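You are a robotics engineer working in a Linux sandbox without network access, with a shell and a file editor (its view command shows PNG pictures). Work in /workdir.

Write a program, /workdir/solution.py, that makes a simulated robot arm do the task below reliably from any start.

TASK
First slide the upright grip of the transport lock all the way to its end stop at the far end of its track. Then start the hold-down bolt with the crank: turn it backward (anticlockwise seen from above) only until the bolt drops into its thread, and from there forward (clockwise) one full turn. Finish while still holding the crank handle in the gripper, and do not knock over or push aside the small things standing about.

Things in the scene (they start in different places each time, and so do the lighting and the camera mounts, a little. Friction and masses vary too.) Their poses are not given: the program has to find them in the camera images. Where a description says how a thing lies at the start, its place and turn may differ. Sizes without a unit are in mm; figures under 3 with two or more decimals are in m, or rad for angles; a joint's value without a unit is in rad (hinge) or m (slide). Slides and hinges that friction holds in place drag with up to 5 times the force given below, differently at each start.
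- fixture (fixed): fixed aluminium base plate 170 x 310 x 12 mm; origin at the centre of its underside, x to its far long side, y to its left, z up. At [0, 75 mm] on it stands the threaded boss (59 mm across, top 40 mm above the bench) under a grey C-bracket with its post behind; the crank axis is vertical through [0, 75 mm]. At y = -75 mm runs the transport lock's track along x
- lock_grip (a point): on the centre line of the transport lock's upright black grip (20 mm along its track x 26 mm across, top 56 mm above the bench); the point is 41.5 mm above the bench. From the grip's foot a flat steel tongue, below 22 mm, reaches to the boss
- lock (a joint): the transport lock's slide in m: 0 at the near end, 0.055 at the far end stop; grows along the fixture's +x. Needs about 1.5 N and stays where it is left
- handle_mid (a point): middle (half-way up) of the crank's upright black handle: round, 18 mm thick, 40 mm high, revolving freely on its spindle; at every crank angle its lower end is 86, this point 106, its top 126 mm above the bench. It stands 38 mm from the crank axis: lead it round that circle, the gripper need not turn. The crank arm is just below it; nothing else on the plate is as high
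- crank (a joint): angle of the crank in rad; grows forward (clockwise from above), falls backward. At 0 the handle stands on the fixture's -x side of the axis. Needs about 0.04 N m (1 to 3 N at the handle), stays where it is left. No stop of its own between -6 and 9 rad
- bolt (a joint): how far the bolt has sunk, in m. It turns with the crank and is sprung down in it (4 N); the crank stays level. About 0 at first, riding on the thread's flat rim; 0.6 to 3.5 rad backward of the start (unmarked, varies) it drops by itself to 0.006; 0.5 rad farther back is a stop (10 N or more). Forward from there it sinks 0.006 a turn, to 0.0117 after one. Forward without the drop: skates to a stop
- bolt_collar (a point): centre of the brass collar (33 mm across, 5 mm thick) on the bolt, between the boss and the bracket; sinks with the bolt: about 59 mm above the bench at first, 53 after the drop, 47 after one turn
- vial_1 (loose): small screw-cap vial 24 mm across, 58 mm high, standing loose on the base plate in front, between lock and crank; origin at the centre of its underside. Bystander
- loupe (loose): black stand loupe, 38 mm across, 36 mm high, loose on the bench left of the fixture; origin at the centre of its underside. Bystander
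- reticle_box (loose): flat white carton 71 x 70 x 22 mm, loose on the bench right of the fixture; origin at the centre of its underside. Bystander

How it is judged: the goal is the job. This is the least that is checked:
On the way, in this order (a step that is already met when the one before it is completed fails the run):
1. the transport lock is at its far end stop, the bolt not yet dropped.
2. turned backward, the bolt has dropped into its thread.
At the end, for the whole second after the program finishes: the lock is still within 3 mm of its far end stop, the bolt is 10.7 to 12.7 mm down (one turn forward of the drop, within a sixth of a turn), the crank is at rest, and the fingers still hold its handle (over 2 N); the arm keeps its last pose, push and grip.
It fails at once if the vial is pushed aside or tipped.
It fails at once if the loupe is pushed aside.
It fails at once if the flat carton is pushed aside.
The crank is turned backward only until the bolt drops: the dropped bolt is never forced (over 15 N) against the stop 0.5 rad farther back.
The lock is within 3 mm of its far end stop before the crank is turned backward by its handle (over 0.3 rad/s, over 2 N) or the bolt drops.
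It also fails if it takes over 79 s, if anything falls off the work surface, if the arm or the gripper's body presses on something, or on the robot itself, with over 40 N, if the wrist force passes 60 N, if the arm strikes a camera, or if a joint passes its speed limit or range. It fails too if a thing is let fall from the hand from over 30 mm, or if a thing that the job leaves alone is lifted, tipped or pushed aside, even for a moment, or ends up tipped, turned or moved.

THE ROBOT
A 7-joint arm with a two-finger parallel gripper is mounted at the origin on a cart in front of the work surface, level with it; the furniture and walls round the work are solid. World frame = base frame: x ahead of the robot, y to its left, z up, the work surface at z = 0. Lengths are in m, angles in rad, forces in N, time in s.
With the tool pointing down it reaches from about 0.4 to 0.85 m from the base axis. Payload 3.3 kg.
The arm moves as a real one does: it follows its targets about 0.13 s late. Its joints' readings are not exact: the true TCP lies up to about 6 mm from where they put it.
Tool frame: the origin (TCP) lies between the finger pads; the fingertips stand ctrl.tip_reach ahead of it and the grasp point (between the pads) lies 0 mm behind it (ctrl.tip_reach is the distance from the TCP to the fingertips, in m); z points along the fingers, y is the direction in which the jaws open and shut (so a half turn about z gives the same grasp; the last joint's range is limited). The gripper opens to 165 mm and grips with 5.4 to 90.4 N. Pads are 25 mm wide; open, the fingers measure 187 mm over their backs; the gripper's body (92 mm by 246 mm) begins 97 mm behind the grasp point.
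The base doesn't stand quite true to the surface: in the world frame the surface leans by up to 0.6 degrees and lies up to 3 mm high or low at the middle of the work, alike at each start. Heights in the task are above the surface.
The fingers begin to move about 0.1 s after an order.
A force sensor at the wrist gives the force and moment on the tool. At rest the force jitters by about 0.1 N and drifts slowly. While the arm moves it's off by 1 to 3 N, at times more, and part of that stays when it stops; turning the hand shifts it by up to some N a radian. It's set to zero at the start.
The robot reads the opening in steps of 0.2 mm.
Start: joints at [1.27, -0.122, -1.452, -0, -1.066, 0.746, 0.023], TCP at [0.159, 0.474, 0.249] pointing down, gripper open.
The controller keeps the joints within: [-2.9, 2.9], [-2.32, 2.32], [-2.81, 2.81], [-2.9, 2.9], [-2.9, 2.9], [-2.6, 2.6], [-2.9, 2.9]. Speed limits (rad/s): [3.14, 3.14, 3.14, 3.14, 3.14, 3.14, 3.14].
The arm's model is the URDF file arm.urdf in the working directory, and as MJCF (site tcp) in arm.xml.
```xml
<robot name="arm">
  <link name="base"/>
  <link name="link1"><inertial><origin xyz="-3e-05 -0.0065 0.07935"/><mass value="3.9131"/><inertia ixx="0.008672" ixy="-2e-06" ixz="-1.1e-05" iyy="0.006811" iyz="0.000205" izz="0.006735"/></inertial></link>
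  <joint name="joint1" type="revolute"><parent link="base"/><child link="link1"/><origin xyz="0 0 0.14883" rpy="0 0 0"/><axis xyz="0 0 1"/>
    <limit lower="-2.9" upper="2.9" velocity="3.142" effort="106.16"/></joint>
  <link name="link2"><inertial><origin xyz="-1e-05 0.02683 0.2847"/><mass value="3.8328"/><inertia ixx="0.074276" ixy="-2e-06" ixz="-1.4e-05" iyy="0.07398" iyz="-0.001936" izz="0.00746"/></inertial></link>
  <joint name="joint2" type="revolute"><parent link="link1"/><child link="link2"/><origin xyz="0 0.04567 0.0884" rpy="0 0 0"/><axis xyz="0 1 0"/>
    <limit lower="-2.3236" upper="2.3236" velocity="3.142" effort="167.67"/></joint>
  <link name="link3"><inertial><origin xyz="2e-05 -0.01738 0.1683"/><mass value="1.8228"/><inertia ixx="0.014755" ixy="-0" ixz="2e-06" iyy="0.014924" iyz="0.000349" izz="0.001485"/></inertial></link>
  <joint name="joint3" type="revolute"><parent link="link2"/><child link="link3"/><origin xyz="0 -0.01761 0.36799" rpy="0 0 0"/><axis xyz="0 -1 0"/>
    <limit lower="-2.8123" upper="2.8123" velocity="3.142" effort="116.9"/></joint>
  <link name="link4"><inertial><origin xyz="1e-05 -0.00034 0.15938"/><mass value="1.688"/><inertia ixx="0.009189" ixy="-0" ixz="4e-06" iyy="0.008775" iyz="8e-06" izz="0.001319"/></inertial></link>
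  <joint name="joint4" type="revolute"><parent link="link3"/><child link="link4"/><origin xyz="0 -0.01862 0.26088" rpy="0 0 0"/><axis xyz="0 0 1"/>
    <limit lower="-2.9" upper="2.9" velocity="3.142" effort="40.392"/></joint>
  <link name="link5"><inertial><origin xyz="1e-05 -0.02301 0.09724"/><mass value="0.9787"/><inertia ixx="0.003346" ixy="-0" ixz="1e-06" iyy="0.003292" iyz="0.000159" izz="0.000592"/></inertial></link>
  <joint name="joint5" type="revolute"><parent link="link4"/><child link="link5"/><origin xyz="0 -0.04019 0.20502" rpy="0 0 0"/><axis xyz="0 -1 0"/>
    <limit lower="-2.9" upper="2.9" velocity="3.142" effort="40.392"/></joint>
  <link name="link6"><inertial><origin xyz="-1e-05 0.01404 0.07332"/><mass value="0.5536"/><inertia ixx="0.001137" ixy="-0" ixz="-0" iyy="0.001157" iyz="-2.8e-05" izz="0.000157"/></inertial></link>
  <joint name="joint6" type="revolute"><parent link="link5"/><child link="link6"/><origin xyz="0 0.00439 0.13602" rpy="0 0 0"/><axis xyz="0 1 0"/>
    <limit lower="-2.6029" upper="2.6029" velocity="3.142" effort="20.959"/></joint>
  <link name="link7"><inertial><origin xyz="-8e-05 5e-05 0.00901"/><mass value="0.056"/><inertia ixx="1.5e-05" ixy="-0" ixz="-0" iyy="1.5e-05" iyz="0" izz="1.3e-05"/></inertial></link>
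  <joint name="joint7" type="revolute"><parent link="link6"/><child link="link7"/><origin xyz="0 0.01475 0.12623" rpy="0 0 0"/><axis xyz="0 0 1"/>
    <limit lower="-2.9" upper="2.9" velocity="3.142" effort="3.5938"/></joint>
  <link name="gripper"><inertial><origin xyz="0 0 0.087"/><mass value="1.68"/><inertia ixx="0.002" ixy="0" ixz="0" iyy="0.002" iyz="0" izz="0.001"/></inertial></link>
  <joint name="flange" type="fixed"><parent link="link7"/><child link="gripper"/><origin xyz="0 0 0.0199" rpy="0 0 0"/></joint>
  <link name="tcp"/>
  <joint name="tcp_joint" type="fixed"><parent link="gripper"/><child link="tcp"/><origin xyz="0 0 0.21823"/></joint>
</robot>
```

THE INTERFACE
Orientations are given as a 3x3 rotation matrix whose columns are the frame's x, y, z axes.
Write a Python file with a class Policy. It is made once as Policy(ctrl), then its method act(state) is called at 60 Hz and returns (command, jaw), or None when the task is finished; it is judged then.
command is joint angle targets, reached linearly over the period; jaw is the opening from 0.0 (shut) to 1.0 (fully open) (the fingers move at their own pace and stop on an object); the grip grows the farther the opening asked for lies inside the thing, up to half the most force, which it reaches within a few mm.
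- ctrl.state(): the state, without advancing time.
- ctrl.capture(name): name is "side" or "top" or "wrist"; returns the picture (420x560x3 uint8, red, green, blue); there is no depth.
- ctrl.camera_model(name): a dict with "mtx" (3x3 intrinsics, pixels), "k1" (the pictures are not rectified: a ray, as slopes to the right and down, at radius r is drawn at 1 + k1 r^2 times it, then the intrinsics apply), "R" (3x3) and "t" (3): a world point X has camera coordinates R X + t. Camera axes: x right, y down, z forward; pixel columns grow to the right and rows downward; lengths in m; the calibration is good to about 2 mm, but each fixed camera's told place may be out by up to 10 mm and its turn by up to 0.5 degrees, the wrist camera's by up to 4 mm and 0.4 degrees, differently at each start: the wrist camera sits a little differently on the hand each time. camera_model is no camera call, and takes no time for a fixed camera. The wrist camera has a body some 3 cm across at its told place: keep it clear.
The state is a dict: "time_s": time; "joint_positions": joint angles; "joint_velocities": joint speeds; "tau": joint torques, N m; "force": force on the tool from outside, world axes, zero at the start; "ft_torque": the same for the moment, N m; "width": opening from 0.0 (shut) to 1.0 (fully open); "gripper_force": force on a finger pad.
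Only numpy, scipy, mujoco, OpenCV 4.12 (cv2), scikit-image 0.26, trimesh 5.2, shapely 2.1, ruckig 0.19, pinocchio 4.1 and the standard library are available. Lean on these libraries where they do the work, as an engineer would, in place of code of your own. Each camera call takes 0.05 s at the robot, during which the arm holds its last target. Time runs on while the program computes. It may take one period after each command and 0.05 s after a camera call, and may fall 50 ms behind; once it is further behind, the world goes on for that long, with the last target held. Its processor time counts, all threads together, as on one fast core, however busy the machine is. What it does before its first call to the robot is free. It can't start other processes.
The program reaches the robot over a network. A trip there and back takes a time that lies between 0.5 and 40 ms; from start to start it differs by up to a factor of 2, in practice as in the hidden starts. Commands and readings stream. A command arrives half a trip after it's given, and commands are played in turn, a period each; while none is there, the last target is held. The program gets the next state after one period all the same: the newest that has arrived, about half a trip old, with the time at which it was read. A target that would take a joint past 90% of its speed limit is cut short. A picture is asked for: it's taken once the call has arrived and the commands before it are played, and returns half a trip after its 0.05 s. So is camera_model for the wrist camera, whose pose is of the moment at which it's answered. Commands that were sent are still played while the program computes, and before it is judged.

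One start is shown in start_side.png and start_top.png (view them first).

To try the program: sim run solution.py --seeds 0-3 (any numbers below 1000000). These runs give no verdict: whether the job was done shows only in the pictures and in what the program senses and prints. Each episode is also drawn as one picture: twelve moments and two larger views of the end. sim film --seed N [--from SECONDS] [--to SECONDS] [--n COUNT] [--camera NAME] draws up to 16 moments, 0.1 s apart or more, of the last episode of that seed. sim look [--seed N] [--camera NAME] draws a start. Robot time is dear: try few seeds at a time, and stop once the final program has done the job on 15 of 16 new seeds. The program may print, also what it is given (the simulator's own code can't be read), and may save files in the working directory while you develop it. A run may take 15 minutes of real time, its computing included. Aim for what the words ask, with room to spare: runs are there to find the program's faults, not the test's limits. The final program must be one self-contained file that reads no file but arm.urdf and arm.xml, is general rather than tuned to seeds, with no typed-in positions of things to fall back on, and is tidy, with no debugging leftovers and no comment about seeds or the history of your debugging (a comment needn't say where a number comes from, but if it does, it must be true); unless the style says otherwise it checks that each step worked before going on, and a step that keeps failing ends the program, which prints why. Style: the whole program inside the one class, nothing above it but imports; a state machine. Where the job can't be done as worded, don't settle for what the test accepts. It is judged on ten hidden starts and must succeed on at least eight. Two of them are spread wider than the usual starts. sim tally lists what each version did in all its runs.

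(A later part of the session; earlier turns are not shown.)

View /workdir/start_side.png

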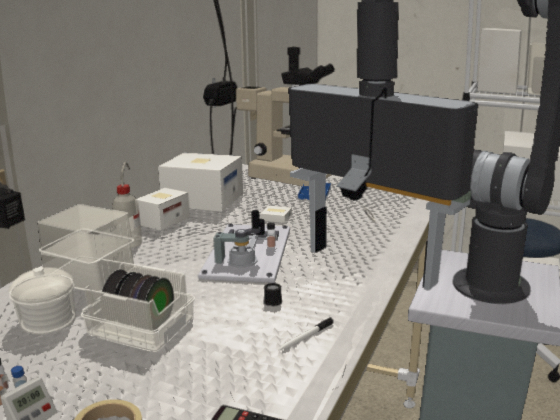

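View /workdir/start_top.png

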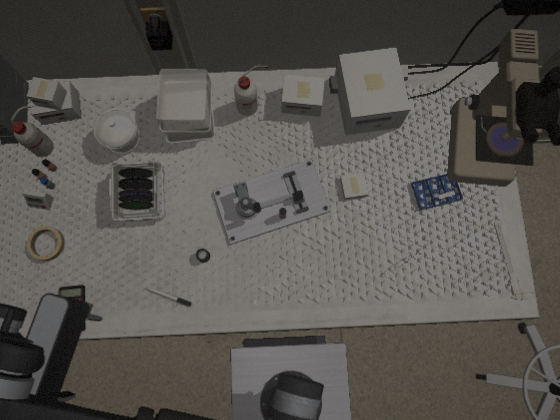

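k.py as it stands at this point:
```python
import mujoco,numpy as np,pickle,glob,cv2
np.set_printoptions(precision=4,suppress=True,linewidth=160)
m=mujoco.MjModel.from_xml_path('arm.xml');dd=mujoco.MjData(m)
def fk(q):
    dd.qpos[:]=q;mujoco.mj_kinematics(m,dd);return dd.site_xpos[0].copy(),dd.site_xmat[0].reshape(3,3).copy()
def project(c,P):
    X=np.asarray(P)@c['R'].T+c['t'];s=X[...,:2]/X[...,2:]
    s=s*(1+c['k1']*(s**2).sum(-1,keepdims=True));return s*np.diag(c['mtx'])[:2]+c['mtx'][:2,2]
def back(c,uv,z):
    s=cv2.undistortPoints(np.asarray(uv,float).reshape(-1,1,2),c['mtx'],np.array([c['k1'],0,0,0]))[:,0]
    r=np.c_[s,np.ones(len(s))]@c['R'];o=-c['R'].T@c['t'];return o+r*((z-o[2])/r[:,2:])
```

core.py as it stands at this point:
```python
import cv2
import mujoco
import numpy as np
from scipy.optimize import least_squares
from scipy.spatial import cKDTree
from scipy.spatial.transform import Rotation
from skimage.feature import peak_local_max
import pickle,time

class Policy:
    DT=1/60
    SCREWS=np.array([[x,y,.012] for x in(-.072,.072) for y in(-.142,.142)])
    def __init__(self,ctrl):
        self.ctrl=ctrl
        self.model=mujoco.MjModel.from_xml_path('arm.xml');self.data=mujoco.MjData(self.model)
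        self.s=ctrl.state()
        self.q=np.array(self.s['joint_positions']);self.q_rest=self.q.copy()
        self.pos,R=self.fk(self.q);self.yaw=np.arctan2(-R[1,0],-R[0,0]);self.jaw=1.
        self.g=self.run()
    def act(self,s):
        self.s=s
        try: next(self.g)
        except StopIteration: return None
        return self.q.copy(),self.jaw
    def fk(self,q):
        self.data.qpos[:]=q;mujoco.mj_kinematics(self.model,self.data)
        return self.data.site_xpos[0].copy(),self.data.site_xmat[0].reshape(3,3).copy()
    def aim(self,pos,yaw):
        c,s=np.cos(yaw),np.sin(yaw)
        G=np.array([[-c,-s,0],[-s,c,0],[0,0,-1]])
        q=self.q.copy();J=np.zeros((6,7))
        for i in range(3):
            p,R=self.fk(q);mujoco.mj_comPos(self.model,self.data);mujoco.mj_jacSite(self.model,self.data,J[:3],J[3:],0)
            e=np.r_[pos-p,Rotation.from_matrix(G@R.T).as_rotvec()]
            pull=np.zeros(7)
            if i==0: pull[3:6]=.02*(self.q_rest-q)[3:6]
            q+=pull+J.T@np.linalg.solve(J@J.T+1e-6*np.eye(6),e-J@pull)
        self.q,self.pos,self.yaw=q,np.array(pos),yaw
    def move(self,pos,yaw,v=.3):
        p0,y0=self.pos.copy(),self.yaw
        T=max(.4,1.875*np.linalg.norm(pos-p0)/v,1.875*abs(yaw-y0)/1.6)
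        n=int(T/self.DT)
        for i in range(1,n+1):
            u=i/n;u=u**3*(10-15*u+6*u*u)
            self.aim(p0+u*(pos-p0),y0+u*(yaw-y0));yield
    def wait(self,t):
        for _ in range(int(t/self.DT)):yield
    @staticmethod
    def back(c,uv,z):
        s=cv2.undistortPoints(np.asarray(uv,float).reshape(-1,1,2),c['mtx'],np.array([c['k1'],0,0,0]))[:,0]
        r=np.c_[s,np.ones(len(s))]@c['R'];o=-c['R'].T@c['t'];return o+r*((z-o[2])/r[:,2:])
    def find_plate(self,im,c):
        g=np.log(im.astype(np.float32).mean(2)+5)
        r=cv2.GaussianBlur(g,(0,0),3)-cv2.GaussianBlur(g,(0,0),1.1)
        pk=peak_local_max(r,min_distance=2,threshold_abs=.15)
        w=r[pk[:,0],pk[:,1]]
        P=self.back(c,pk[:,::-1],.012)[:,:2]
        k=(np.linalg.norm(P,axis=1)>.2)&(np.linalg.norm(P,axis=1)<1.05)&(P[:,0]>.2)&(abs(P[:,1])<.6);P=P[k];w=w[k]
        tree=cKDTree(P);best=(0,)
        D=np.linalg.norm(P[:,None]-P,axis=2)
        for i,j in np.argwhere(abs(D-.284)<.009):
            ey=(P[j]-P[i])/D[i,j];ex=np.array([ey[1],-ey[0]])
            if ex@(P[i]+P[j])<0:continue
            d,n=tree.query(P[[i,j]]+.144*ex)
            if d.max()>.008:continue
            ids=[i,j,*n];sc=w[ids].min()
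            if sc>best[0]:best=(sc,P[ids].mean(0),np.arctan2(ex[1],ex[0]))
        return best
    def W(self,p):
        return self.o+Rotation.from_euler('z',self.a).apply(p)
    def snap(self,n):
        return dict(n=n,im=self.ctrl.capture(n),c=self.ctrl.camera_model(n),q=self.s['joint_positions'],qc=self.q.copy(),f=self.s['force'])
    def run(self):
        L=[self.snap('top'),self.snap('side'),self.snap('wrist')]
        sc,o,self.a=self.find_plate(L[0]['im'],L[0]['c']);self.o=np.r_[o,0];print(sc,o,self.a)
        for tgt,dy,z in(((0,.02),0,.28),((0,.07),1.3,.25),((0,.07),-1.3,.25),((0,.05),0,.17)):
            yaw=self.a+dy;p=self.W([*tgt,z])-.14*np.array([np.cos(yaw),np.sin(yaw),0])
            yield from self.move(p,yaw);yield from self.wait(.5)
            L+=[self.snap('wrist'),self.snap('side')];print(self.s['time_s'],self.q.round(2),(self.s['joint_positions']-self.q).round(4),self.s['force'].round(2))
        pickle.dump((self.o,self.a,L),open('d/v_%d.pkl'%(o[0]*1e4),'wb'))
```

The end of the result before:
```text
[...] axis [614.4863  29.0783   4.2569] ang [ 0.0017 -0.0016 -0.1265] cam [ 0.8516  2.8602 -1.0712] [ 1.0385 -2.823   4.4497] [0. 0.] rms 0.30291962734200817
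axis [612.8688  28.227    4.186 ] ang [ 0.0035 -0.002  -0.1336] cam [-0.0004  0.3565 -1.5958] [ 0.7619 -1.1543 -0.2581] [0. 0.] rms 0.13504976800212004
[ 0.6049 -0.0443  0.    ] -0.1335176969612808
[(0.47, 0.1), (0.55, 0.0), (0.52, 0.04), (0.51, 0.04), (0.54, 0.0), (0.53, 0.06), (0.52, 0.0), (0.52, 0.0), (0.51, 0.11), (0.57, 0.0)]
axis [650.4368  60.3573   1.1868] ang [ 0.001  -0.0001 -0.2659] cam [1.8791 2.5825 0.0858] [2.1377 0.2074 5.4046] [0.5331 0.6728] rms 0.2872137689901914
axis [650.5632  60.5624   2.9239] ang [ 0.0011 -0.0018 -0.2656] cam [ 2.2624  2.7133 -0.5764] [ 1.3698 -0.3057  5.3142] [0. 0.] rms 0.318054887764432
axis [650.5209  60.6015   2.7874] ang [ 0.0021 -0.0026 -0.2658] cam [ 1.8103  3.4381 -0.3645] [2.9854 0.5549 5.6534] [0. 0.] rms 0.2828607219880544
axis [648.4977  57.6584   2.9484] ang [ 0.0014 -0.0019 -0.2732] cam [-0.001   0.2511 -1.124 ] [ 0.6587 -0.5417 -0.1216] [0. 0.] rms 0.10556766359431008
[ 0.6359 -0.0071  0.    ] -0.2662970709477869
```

```bash
cd /workdir; cat > solution.py <<'E'
import cv2
import mujoco
import numpy as np
from scipy.ndimage import gaussian_filter, map_coordinates, uniform_filter
from scipy.optimize import least_squares
from scipy.spatial import cKDTree
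from scipy.spatial.transform import Rotation
from skimage.feature import peak_local_max


class Policy:
    """Slides the transport lock to its far stop, then starts the hold-down bolt.

    A state machine. Each state is a generator that yields once per control
    period and returns None if its step worked, or else the reason why not.
    """

    # state: (next state, state to go to after a failure, tries allowed)
    STATES = {
        "find_plate": ("survey", "find_plate", 3),
        "survey": ("slide_lock", "survey", 2),
        "slide_lock": ("check_lock", "slide_lock", 2),
        "check_lock": ("grasp_handle", "slide_lock", 2),
        "grasp_handle": ("turn_back", "check_lock", 3),
        "turn_back": ("turn_forward", "turn_back", 2),
        "turn_forward": ("check_bolt", "turn_forward", 2),
        "check_bolt": (None, "check_bolt", 3),
    }
    DT = 1 / 60

    # The fixture, in its own frame (m).
    SCREWS = np.array([[x, y, 0.013] for x in (-0.073, 0.073) for y in (-0.143, 0.143)])
    AXIS = np.array([0.0, 0.075, 0.0])
    CRANK_RADIUS = 0.038
    HANDLE_WIDTH = 0.018
    TRACK_Y = -0.075
    GRIP_NEAR_X = -0.0275
    GRIP_HALF_LENGTH = 0.010
    LOCK_TRAVEL = 0.055
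    COLLAR_Z = 0.059

    # The hand.
    JAW_SPAN = 0.165
    PAD_HALF_WIDTH = 0.0125
    CLEAR_ROWS = 168  # lower rows of the wrist picture are hidden by the hand
    TRAVEL_Z = 0.18
    PUSH_Z = 0.047
    HOLD_Z = 0.111
    GIVE = 0.0003  # how fast the hand gives way to a load, m/s per N

    def __init__(self, ctrl):
        self.ctrl = ctrl
        self.model = mujoco.MjModel.from_xml_path("arm.xml")
        self.data = mujoco.MjData(self.model)
        self.sensed = ctrl.state()

        self.q = np.array(self.sensed["joint_positions"])
        self.q_rest = self.q.copy()
        self.pos, rot = self.forward_kinematics(self.q)
        self.yaw = np.arctan2(-rot[1, 0], -rot[0, 0])  # heading of the hand's camera side
        self.opening = self.JAW_SPAN
        self.force_zero = np.zeros(3)

        self.origin = self.heading = None  # pose of the fixture
        self.mount = np.zeros(6)  # shift and turn of the wrist camera from its told pose
        self.angle = None  # crank angle that the hand is led to
        self.centre = None  # centre of the circle that the hand follows
        self.collar_strip = self.collar_start = self.drop_angle = None

        self.failures = dict.fromkeys(self.STATES, 0)
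        self.enter("find_plate")

    # ---------------------------------------------------------------- state machine

    def enter(self, state):
        self.state = state
        self.steps = getattr(self, state)() if state else None

    def act(self, state):
        self.sensed = state
        while self.state:
            try:
                next(self.steps)
                return self.q.copy(), self.opening / self.JAW_SPAN
            except StopIteration as end:
                self.transition(end.value)
        return None

    def transition(self, problem):
        following, fallback, tries = self.STATES[self.state]
        if problem is None:
            self.enter(following)
            return
        self.failures[self.state] += 1
        give_up = self.failures[self.state] >= tries
        self.report(f"{problem}; {'giving up' if give_up else 'trying again'}")
        self.enter(None if give_up else fallback)

    def report(self, text):
        print(f"{self.sensed['time_s']:5.1f} s {self.state}: {text}")

    # ---------------------------------------------------------------- states

    def find_plate(self):
        """Coarse pose of the fixture from its four corner screws in the top picture."""
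        yield from self.wait(0.05)
        image, camera = self.look("top")
        pixels, strength = self.dark_spots(image, 1.1, 3.0, 0.12)
        points = self.on_plane(camera, pixels, self.SCREWS[0, 2])
        ahead = (points[:, 0] > 0.2) & (np.linalg.norm(points, axis=1) < 1.05)
        points, strength = points[ahead][:300], strength[ahead][:300]
        width, length, _ = np.ptp(self.SCREWS, axis=0)
        gaps = np.linalg.norm(points[:, None] - points, axis=2)
        tree, best = cKDTree(points), 0.0
        for right, left in np.argwhere(abs(gaps - length) < 0.010):
            along = (points[left] - points[right]) / gaps[right, left]
            away = np.array([along[1], -along[0]])
            if away @ (points[left] + points[right]) < 0:
                continue
            misses, far = tree.query(points[[right, left]] + width * away)
            corners = [right, left, *far]
            if misses.max() < 0.009 and strength[corners].min() > best:
                best = strength[corners].min()
                self.origin = np.append(points[corners].mean(axis=0), 0.0)
                self.heading = np.arctan2(away[1], away[0])
        if not best:
            return "the plate's four screws are not in the top picture"

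    def survey(self):
        """Fits the fixture's pose and the wrist camera's mount to three close views.

        The hand is turned between the views, which tells the two apart.
        """
        sightings = []
        for y, turn, height in ((0.07, 1.3, 0.25), (0.07, -1.3, 0.25), (0.02, 0.0, 0.28)):
            yield from self.move_to_view(y, turn, height)
            image, camera = self.look("wrist")
            sightings += [(camera, *found) for found in self.find_screws(image, camera)]
        if len(sightings) < 6:
            return f"only {len(sightings)} sightings of the plate's screws"
        miss = self.fit_plate(sightings)
        if miss > 1.5:
            return f"the screws miss the fitted pose by {miss:.1f} pixels"
        self.report(f"fixture at {self.origin.round(4)}, turned {self.heading:.3f} rad, "
                    f"fit {miss:.2f} pixels")

    def slide_lock(self):
        """Pushes the grip with shut fingers, which stay well clear of the vial."""
        touch_x = self.GRIP_NEAR_X - self.GRIP_HALF_LENGTH - self.PAD_HALF_WIDTH
        stop_x = touch_x + self.LOCK_TRAVEL
        behind = self.to_world([touch_x - 0.010, self.TRACK_Y, self.PUSH_Z])
        self.opening = 0.0
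        yield from self.move(self.above(behind), self.heading)
        while self.sensed["width"] * self.JAW_SPAN > 0.003:
            yield
        if not (yield from self.descend(behind)):
            yield from self.rise()
            return "the fingers met something on their way down behind the grip"

        yield from self.tare()
        along = self.to_world([1, 0, 0]) - self.origin
        x, stalled = touch_x - 0.010, 0
        while stalled < 12 and x < stop_x + 0.015:
            push = -self.load() @ along
            stalled = stalled + 1 if push > 14 else 0
            speed = 0.025 if x < stop_x - 0.006 else 0.008
            x += self.DT * speed * np.clip((17 - push) / 10, -0.5, 1)
            self.aim(self.to_world([x, self.TRACK_Y, self.PUSH_Z]))
            yield
        short = stop_x - (self.tcp() - self.origin) @ along
        yield from self.move(self.pos - 0.012 * along)
        yield from self.rise()
        if not stalled:
            return "no end stop was felt"
        if short > 0.008:
            return f"the lock stuck {short * 1e3:.0f} mm short of its end stop"
        self.report(f"stop felt {-short * 1e3:+.1f} mm from where it was expected")

    def check_lock(self):
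        """Sees that the grip is at the far end, and where the crank's handle stands."""
        self.opening = 0.060
        yield from self.move_to_view(0.0, 0.0, 0.22)
        image, camera = self.look("wrist")
        camera = self.remounted(camera, self.mount)
        self.angle = self.find_handle(image, camera)
        lock = self.find_lock(image, camera)
        if lock < self.LOCK_TRAVEL - 0.003:
            return f"the lock is seen at only {lock * 1e3:.0f} mm"
        self.report(f"lock at {lock * 1e3:.1f} mm, crank at {self.angle:.2f} rad")

    def grasp_handle(self):
        self.centre = self.to_world(self.AXIS + [0, 0, self.HOLD_Z])
        handle = self.centre + self.CRANK_RADIUS * self.radial(self.angle)
        yield from self.move(self.above(handle), self.heading)
        if not (yield from self.descend(handle)):
            yield from self.rise()
            return "the fingers met something on their way down to the handle"
        self.opening = self.HANDLE_WIDTH + 0.014
        yield from self.wait(0.4)
        yield from self.tare()
        for self.opening in np.linspace(self.opening, self.HANDLE_WIDTH - 0.006, 70):
            yield from self.lead_crank(0.0)
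        for _ in range(45):
            yield from self.lead_crank(0.0)
        if not self.holding():
            self.opening = 0.060
            yield from self.wait(0.7)
            yield from self.rise()
            return "the handle is not between the pads"

    def turn_back(self):
        """Turns backward in short steps, watching the brass collar for the drop."""
        if self.collar_start is None:
            if not self.find_collar(*self.look("side")):
                return "the brass collar is not in the side picture"
            self.collar_start = np.median([self.collar_edge() for _ in range(3)])
        limit = self.angle - 3.9
        still_up = self.crank_angle()
        while self.angle > limit:
            blocked = False
            for _ in range(11):
                blocked = blocked or self.load() @ self.tangent(self.angle) > 10
                yield from self.lead_crank(0.4 if blocked else -0.4)
            sunk = self.bolt_depth()
            yield from self.lead_crank(0.0)
            seen_at = self.crank_angle()
            if sunk > 0.0035 and self.bolt_depth() > 0.0035:
                self.drop_angle = (still_up + seen_at) / 2
                self.report(f"bolt dropped {sunk * 1e3:.1f} mm at {self.drop_angle:.2f} rad")
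                return None
            if blocked:
                return "the crank is blocked and the bolt has not dropped"
            if not self.holding():
                return "the handle slipped out"
            still_up = seen_at
        return "the bolt did not drop"

    def turn_forward(self):
        goal, rate = self.drop_angle + 2 * np.pi, 0.0
        while goal - self.angle > 0.002:
            rate = min(rate + 1.2 * self.DT, 0.6, np.sqrt(1.2 * (goal - self.angle)))
            yield from self.lead_crank(rate)
            if not self.holding():
                return "the handle slipped out"
            if np.linalg.norm(self.load()) > 25:
                for _ in range(60):
                    yield from self.lead_crank(-0.1)
                return "the crank is blocked"
        for _ in range(45):
            yield from self.lead_crank(0.0)

    def check_bolt(self):
        yield from self.wait(0.4)
        sunk = np.median([self.bolt_depth() for _ in range(3)])
        turns = (self.crank_angle() - self.drop_angle) / (2 * np.pi)
        if not self.holding():
            return "the handle is no longer held"
        if not (sunk > 0.009 and abs(turns - 1) < 0.08):
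            return f"the bolt is {sunk * 1e3:.1f} mm down after {turns:.2f} turns"
        self.report(f"done: {turns:.2f} turns from the drop, bolt seen {sunk * 1e3:.1f} mm down, "
                    f"handle held with {self.sensed['gripper_force']:.0f} N")

    # ---------------------------------------------------------------- motion

    def forward_kinematics(self, q):
        self.data.qpos[:] = q
        mujoco.mj_kinematics(self.model, self.data)
        return self.data.site_xpos[0].copy(), self.data.site_xmat[0].reshape(3, 3).copy()

    def aim(self, pos, yaw=None):
        """Sets the joint targets for a nearby pose with the tool pointing down."""
        self.pos, self.yaw = np.array(pos), self.yaw if yaw is None else yaw
        goal = Rotation.from_euler("yz", [np.pi, self.yaw]).as_matrix()
        jac = np.zeros((6, 7))
        self.q[3:6] += 0.02 * (self.q_rest - self.q)[3:6]  # keeps the spare freedom in hand
        for _ in range(3):
            at, rot = self.forward_kinematics(self.q)
            mujoco.mj_comPos(self.model, self.data)
            mujoco.mj_jacSite(self.model, self.data, jac[:3], jac[3:], 0)
            error = np.append(self.pos - at, Rotation.from_matrix(goal @ rot.T).as_rotvec())
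            self.q += jac.T @ np.linalg.solve(jac @ jac.T + 1e-6 * np.eye(6), error)

    def move(self, pos, yaw=None, speed=0.35):
        """Minimum-jerk move along a straight line, at no more than the given speed."""
        start, start_yaw = self.pos, self.yaw
        turn = 0.0 if yaw is None else yaw - start_yaw
        duration = max(0.4, 1.875 * np.linalg.norm(pos - start) / speed, 1.875 * abs(turn) / 1.7)
        for u in np.linspace(0, 1, int(duration / self.DT))[1:]:
            share = u ** 3 * (10 - 15 * u + 6 * u ** 2)
            self.aim(start + share * (pos - start), start_yaw + share * turn)
            yield

    def move_to_view(self, y, turn, height):
        """Brings the fixture's point (0, y) into the clear part of the wrist picture."""
        yaw = self.heading + turn
        stand_off = 0.135 * np.array([np.cos(yaw), np.sin(yaw), 0])
        yield from self.move(self.to_world([0, y, height]) - stand_off, yaw)
        yield from self.wait(0.5)

    def descend(self, pos):
        """Goes down to pos; returns False if the fingers land on something."""
        yield from self.tare()
        for _ in self.move(pos, speed=0.08):
            if self.load()[2] > 8:
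                self.aim(self.tcp())
                return False
            yield
        return True

    def rise(self):
        yield from self.move(self.above(self.pos), speed=0.25)

    def above(self, pos):
        return np.array([pos[0], pos[1], self.TRAVEL_Z])

    def wait(self, seconds):
        for _ in range(round(seconds / self.DT)):
            yield

    def lead_crank(self, rate):
        """One period round the circle, whose centre gives way to radial and vertical load."""
        self.angle += rate * self.DT
        outward, load = self.radial(self.angle), self.load()
        strain = (load @ outward) * outward + [0, 0, load[2]]
        self.centre += self.GIVE * self.DT * strain
        self.aim(self.centre + self.CRANK_RADIUS * outward)
        yield

    # ---------------------------------------------------------------- touch and geometry

    def tare(self):
        yield from self.wait(0.25)
        readings = []
        for _ in self.wait(0.1):
            readings.append(self.sensed["force"])
            yield
        self.force_zero = np.mean(readings, axis=0)

    def load(self):
        return self.sensed["force"] - self.force_zero

    def tcp(self):
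        return self.forward_kinematics(self.sensed["joint_positions"])[0]

    def holding(self):
        gap = self.sensed["width"] * self.JAW_SPAN
        return abs(gap - self.HANDLE_WIDTH) < 0.004 and self.sensed["gripper_force"] > 5

    def to_world(self, points):
        return self.origin + Rotation.from_euler("z", self.heading).apply(points)

    def radial(self, angle):
        """World direction from the crank's axis to its handle."""
        return np.array([-np.cos(angle - self.heading), np.sin(angle - self.heading), 0])

    def tangent(self, angle):
        """World direction in which the handle goes forward."""
        return self.radial(angle + np.pi / 2)

    def crank_angle(self):
        arm = self.tcp() - self.centre
        return self.angle + np.arctan2(arm @ self.tangent(self.angle), arm @ self.radial(self.angle))

    # ---------------------------------------------------------------- vision

    def look(self, name):
        return self.ctrl.capture(name).astype(np.float32), self.ctrl.camera_model(name)

    @staticmethod
    def project(camera, points):
        local = points @ camera["R"].T + camera["t"]
        slopes = local[..., :2] / local[..., 2:]
        slopes = slopes * (1 + camera["k1"] * (slopes ** 2).sum(axis=-1, keepdims=True))
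        return slopes * np.diag(camera["mtx"])[:2] + camera["mtx"][:2, 2]

    @staticmethod
    def on_plane(camera, pixels, height):
        """World x and y at which the pixels' rays meet a level plane."""
        distortion = np.array([camera["k1"], 0, 0, 0])
        slopes = cv2.undistortPoints(pixels[:, None], camera["mtx"], distortion)[:, 0]
        rays = np.column_stack([slopes, np.ones(len(slopes))]) @ camera["R"]
        eye = -camera["R"].T @ camera["t"]
        return (eye + rays * (height - eye[2]) / rays[:, 2:])[:, :2]

    @staticmethod
    def remounted(camera, mount):
        turn = Rotation.from_rotvec(mount[3:]).as_matrix()
        return dict(camera, R=turn @ camera["R"], t=turn @ camera["t"] + mount[:3])

    @staticmethod
    def sample(plane, pixels):
        return map_coordinates(plane, [pixels[..., 1], pixels[..., 0]], order=1, mode="nearest")

    @staticmethod
    def log_grey(image):
        return np.log(image.mean(axis=2) + 5)

    def dark_spots(self, image, inner, outer, least):
        """Sub-pixel places and strengths of small dark spots, strongest first."""
        grey = self.log_grey(image)
        spots = cv2.GaussianBlur(grey, (0, 0), outer) - cv2.GaussianBlur(grey, (0, 0), inner)
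        row, col = peak_local_max(spots, threshold_abs=least, exclude_border=2).T
        peak = spots[row, col]
        shifts = [0.5 * (before - after) / (before + after - 2 * peak - 1e-9)
                  for before, after in ((spots[row, col - 1], spots[row, col + 1]),
                                        (spots[row - 1, col], spots[row + 1, col]))]
        return np.column_stack([col + shifts[0], row + shifts[1]]), peak

    def find_screws(self, image, camera):
        """(index, pixel) of each corner screw in the clear part of a wrist picture."""
        scale = camera["mtx"][0, 0] / (camera["R"] @ self.origin + camera["t"])[2]
        pixels, _ = self.dark_spots(image[:self.CLEAR_ROWS + 12], 0.003 * scale, 0.006 * scale, 0.1)
        found = []
        for index, guess in enumerate(self.project(camera, self.to_world(self.SCREWS))):
            near = pixels[np.linalg.norm(pixels - guess, axis=1) < 0.028 * scale]
            if len(near) and 6 < guess[1] < self.CLEAR_ROWS and near[0, 1] > 6:
                found.append((index, near[0]))
        return found

    def fit_plate(self, sightings):
        """Updates the fixture's pose and the camera mount; returns the usual miss in pixels."""
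        def misses(x):
            screws = x[:3] + Rotation.from_euler("zxy", x[3:6]).apply(self.SCREWS)
            return np.array([self.project(self.remounted(camera, x[6:]), screws[index]) - pixel
                             for camera, index, pixel in sightings])

        def residuals(x):
            spread = [0.007] * 2 + [0.0025] * 3 + [0.004] * 3  # plate lean, camera shift and turn
            return np.concatenate([misses(x).ravel() / 0.4, [x[2] / 0.004], x[4:] / spread])

        guess = np.concatenate([self.origin, [self.heading], np.zeros(8)])
        x = least_squares(residuals, guess, x_scale=0.001, loss="soft_l1", f_scale=2, max_nfev=40).x
        self.origin, self.heading, self.mount = x[:3], x[3], x[6:]
        return np.median(np.linalg.norm(misses(x), axis=1))

    def darkest(self, image, camera, places, shape):
        """Index of the place at which a black body of this shape best explains the picture."""
        points = self.to_world((places[:, None] + shape).reshape(-1, 3))
        grey = self.sample(self.log_grey(image), self.project(camera, points))
        return np.argmin(grey.reshape(len(places), -1).mean(axis=1))

    def find_handle(self, image, camera):
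        angles = np.arange(-np.pi, np.pi, 0.02)
        places = self.AXIS + self.CRANK_RADIUS * np.column_stack(
            [-np.cos(angles), np.sin(angles), np.zeros(len(angles))])
        shape = np.array([[r * np.cos(a), r * np.sin(a), z] for r in (0.004, 0.0085)
                          for a in np.arange(12) * np.pi / 6 for z in (0.095, 0.110, 0.125)])
        return angles[self.darkest(image, camera, places, shape)]

    def find_lock(self, image, camera):
        slides = np.arange(-0.010, self.LOCK_TRAVEL + 0.010, 0.0005)
        places = np.array([[self.GRIP_NEAR_X + s, self.TRACK_Y, 0] for s in slides])
        shape = np.array([[x, y, z] for x in np.linspace(-0.010, 0.010, 9)
                          for y in np.linspace(-0.010, 0.010, 5) for z in (0.040, 0.055)])
        return slides[self.darkest(image, camera, places, shape)]

    def brass(self, image, pixels):
        """How yellow the picture is at these pixels, whatever its brightness."""
        red, green, blue = (self.sample(image[..., c], pixels) for c in range(3))
        return (np.minimum(red, green) - blue) / (green + blue + 10)

    def find_collar(self, image, camera):
        """Picks an upright strip of pixels across the collar, in steps of 0.5 mm downward."""
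        centre = self.to_world(self.AXIS + [0, 0, self.COLLAR_Z])
        across = np.cross(centre + camera["R"].T @ camera["t"], [0, 0, 1])
        across /= np.linalg.norm(across)
        steps = np.arange(-140, 141) * 0.0005
        grid = self.project(camera, centre + steps[:, None, None] * np.array([0, 0, -1])
                            + steps[:, None] * across)
        match = uniform_filter(self.brass(image, grid), (10, 56))[70:-70, 70:-70]
        row, col = np.add(np.unravel_index(match.argmax(), match.shape), 70)
        self.collar_strip = grid[row - 16:row + 56, col - 14:col + 15]
        return match.max() > 0.12

    def collar_edge(self):
        """How far down the strip the collar's lower edge is now, in m."""
        image, _ = self.look("side")
        profile = gaussian_filter(self.brass(image, self.collar_strip).mean(axis=1), 1.0)
        peak = profile.argmax()
        level = (profile[peak] + profile[peak:].min()) / 2
        edge = peak + np.argmax(profile[peak:] <= level)
        return 0.0005 * np.interp(level, profile[[edge, edge - 1]], [edge, edge - 1])

    def bolt_depth(self):
        return self.collar_edge() - self.collar_start
E
cat > hook.py <<'E'

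import pickle
Base=Policy
class Policy(Base):
    def __init__(s,c):
        s.log=[];s.pics=[];super().__init__(c)
    def look(s,n):
        im,c=super().look(n)
        if n=='side' and s.collar_strip is not None:
            u=s.collar_strip[30,14].astype(int);s.pics.append((n,s.sensed['time_s'],s.angle,im[u[1]-25:u[1]+25,u[0]-25:u[0]+25].astype(np.uint8),u-25))
        else: s.pics.append((n,s.sensed['time_s'],s.state,im.astype(np.uint8),c))
        return im,c
    def act(s,st):
        r=super().act(st)
        s.log.append((s.state,st,s.pos.copy(),s.angle,None if s.centre is None else s.centre.copy(),s.force_zero,s.q.copy()))
        if r is None:
            print('mount',s.mount.round(4));print('file',int(s.origin[0]*1e4))
            pickle.dump(dict(log=s.log,pics=s.pics,o=s.origin,a=s.heading,mount=s.mount,strip=s.collar_strip,drop=s.drop_angle),open('d/r_%d.pkl'%(s.origin[0]*1e4),'wb'))
        return r
E
cat solution.py hook.py > dev.py; sim run dev.py --seeds 0-1; python -c "import matplotlib"
```

```text
seed 0: ran (31.14 s)
  peaks (forces smoothed over 0.04 s; joint_speed as a share of its limit): {'wrist_N': 18.14, 'joint_speed': 0.65}
  printed:
      9.9 s survey: fixture at [ 0.6049 -0.0456  0.0013], turned -0.128 rad, fit 0.35 pixels
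     20.3 s slide_lock: the lock stuck 8 mm short of its end stop; trying again
     29.8 s slide_lock: the lock stuck 8 mm short of its end stop; giving up
    mount [ 0.0008  0.0019 -0.0001  0.0007 -0.0032  0.0035]
    file 6049
seed 1: ran (40.91 s, 0.1 s of it while the program computed)
  peaks (forces smoothed over 0.04 s; joint_speed as a share of its limit): {'wrist_N': 18.74, 'joint_speed': 0.75}
  printed:
      9.0 s survey: fixture at [0.5272 0.1237 0.0021], turned 0.853 rad, fit 0.44 pixels
     16.8 s slide_lock: the lock stuck 44 mm short of its end stop; trying again
     27.0 s slide_lock: stop felt -7.8 mm from where it was expected
     28.3 s check_lock: the lock is seen at only 47 mm; trying again
     38.1 s slide_lock: stop felt -7.8 mm from where it was expected
     39.4 s check_lock: the lock is seen at only 47 mm; giving up
    mount [-0.0036  0.0013 -0.0005  0.0001  0.0008  0.0006]
    file 5272
seed 0 drawn, picture: /workdir/pics/film_7_0.png
seed 1 drawn, picture: /workdir/pics/film_7_1.png
2 run
Traceback (most recent call last):
  File "<string>", line 1, in <module>
    import matplotlib
ModuleNotFoundError: No module named 'matplotlib'
```

```bash
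cd /workdir; cat > pl.py <<'E'
from k import *
import sys
from scipy.spatial.transform import Rotation as Ro
def plot(x,ys,w=1500,h=260,title=''):
    im=np.full((h,w,3),255,np.uint8);ys=np.array(ys,float);lo,hi=np.nanmin(ys),np.nanmax(ys)+1e-9;x=np.array(x)
    X=lambda v:(v-x.min())/np.ptp(x)*(w-60)+55;Y=lambda v:h-15-(v-lo)/(hi-lo)*(h-30)
    for v in np.linspace(lo,hi,6):cv2.line(im,(55,int(Y(v))),(w,int(Y(v))),(220,)*3);cv2.putText(im,'%.2f'%v,(0,int(Y(v))),0,.4,(0,0,0))
    for v in np.linspace(x.min(),x.max(),13):cv2.putText(im,'%.1f'%v,(int(X(v))-15,h-2),0,.4,(0,0,0))
    for y,c in zip(ys,[(0,0,255),(0,150,0),(255,0,0),(0,0,0)]):cv2.polylines(im,[np.c_[X(x),Y(y)].astype(np.int32)],False,c)
    cv2.putText(im,title,(70,14),0,.5,(0,0,0));return im
def load(n):return pickle.load(open(f'd/r_{n}.pkl','rb'))
E
python - <<'E'
from pl import *
d=load(5272);R=Ro.from_euler('z',d['a']).inv()
L=[l for l in d['log'] if l[0]=='slide_lock' and l[1]['time_s']<28]
t=[l[1]['time_s'] for l in L];F=R.apply([l[1]['force']-l[5] for l in L]);P=R.apply([fk(l[1]['joint_positions'])[0]-d['o'] for l in L])*1e3;C=R.apply([l[2]-d['o'] for l in L])*1e3
im=[p for p in d['pics'] if p[2]=='check_lock'][0][3]
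cv2.imwrite('z.png',np.vstack([plot(t,F.T),plot(t,[P[:,0].clip(-70,20),C[:,0].clip(-70,20)]),plot(t,(C-P).T.clip(-5,5)),cv2.resize(im[:200,130:505,::-1],None,fx=4,fy=4,interpolation=cv2.INTER_CUBIC)]))
E
```

View /workdir/z.png

View /workdir/pics/film_7_1.png

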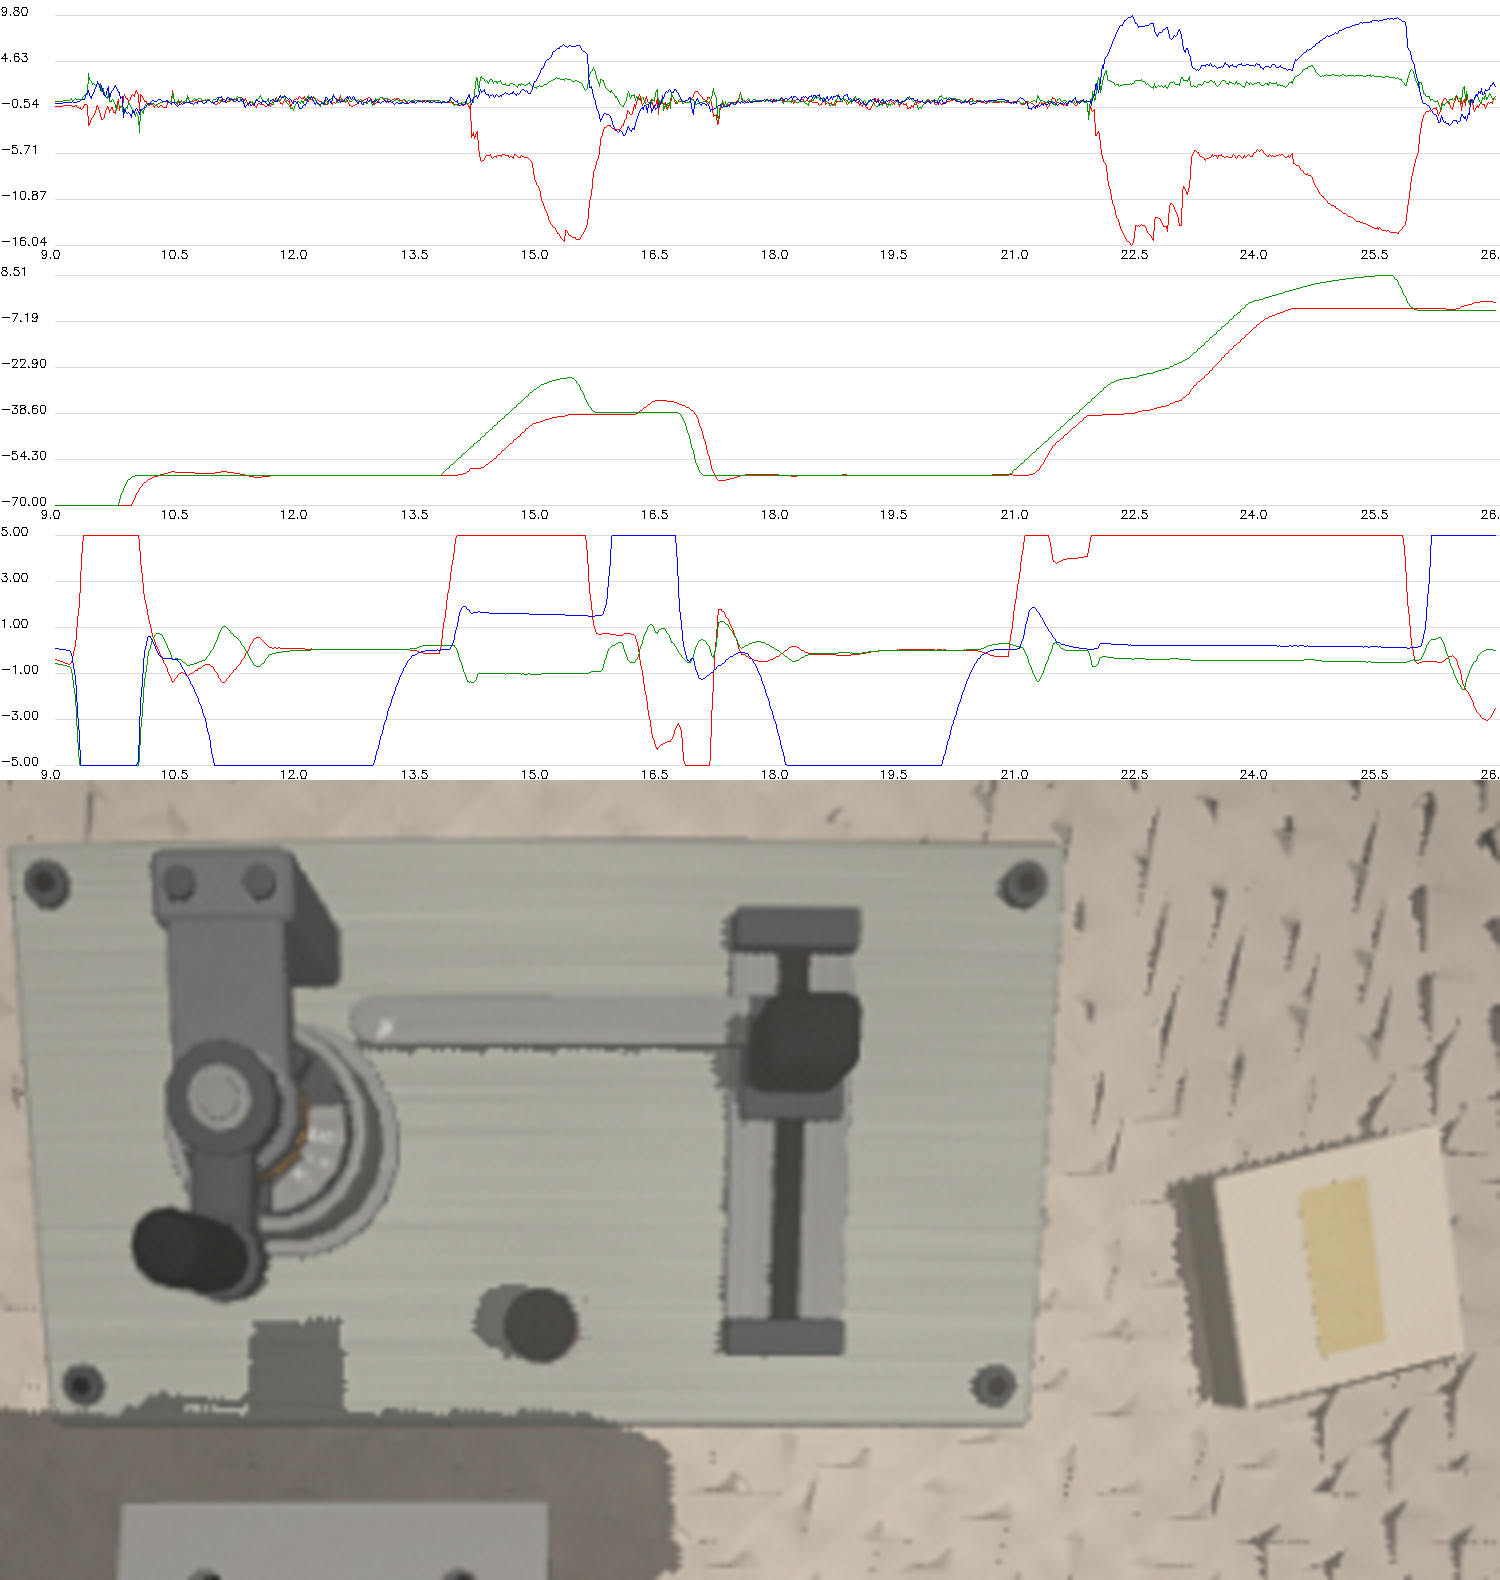

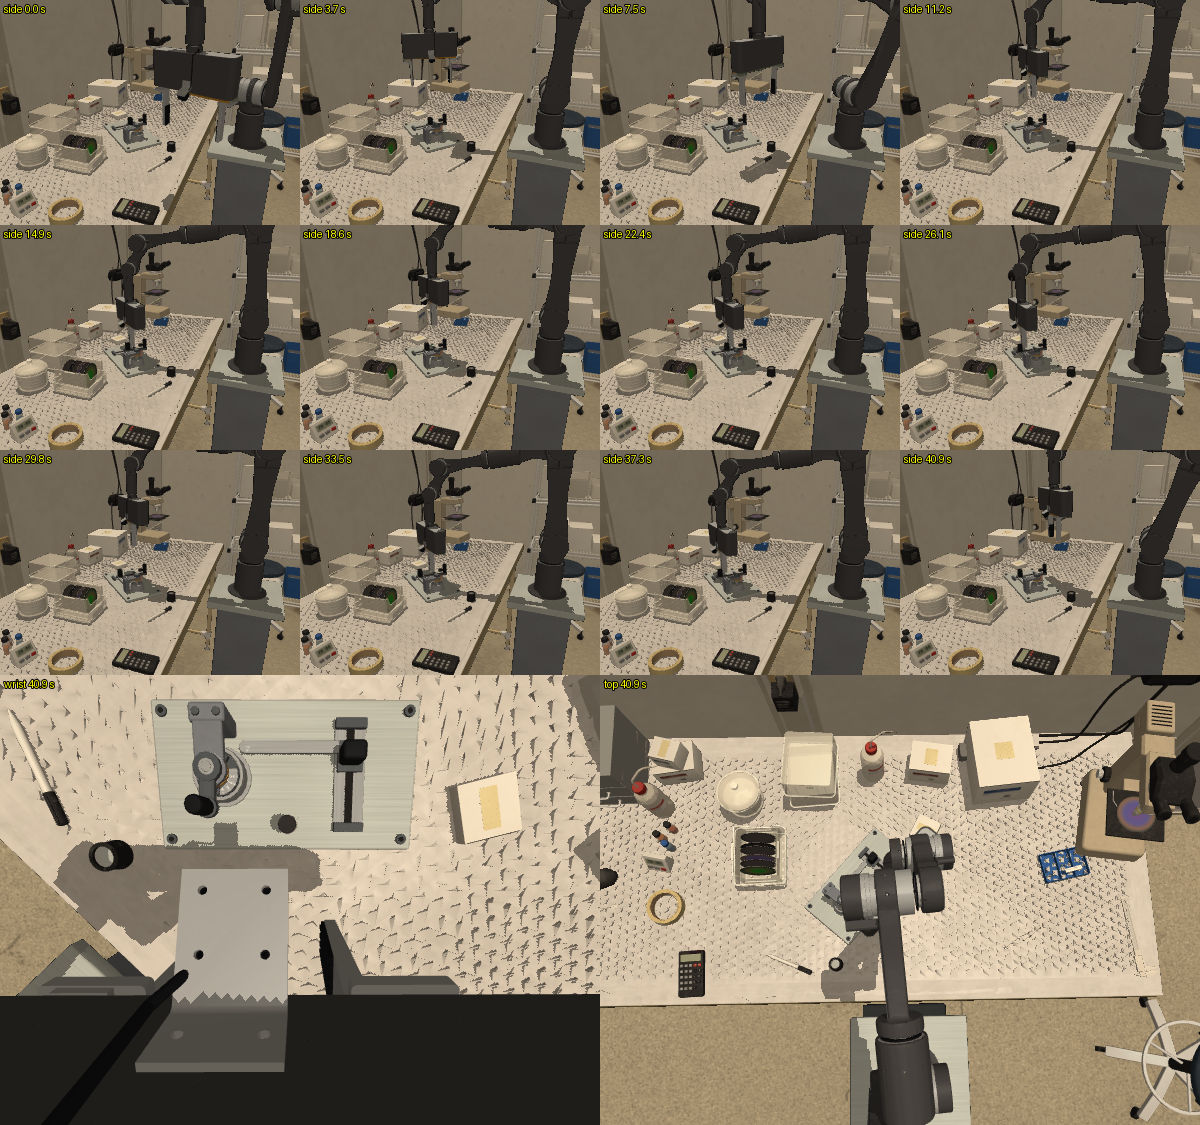

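```bash
cd /workdir; python - <<'E'
from pl import *
ims=[]
for n,t0,t1 in((6049,14,21),(5272,13.8,16),(5272,21.5,26)):
    d=load(n);R=Ro.from_euler('z',d['a']).inv()
    L=[l for l in d['log'] if l[0]=='slide_lock' and t0<l[1]['time_s']<t1]
    t=[l[1]['time_s'] for l in L];F=R.apply([l[1]['force']-l[5] for l in L]);P=R.apply([fk(l[1]['joint_positions'])[0]-d['o'] for l in L])*1e3;C=R.apply([l[2]-d['o'] for l in L])*1e3
    T=R.apply([l[1]['ft_torque']-L[0][1]['ft_torque'] for l in L])
    ims+=[np.hstack([plot(t,F.T,700),plot(t,[P[:,0].clip(-70,20),C[:,0].clip(-70,20)],700),plot(t,T.T,700)])]
cv2.imwrite('z.png',np.vstack(ims))
E
sim film --seed 1 --from 14.5 --to 23.5 --n 4 --camera top
```

View /workdir/z.png

```text
picture: /workdir/pics/part_0_1.png
```

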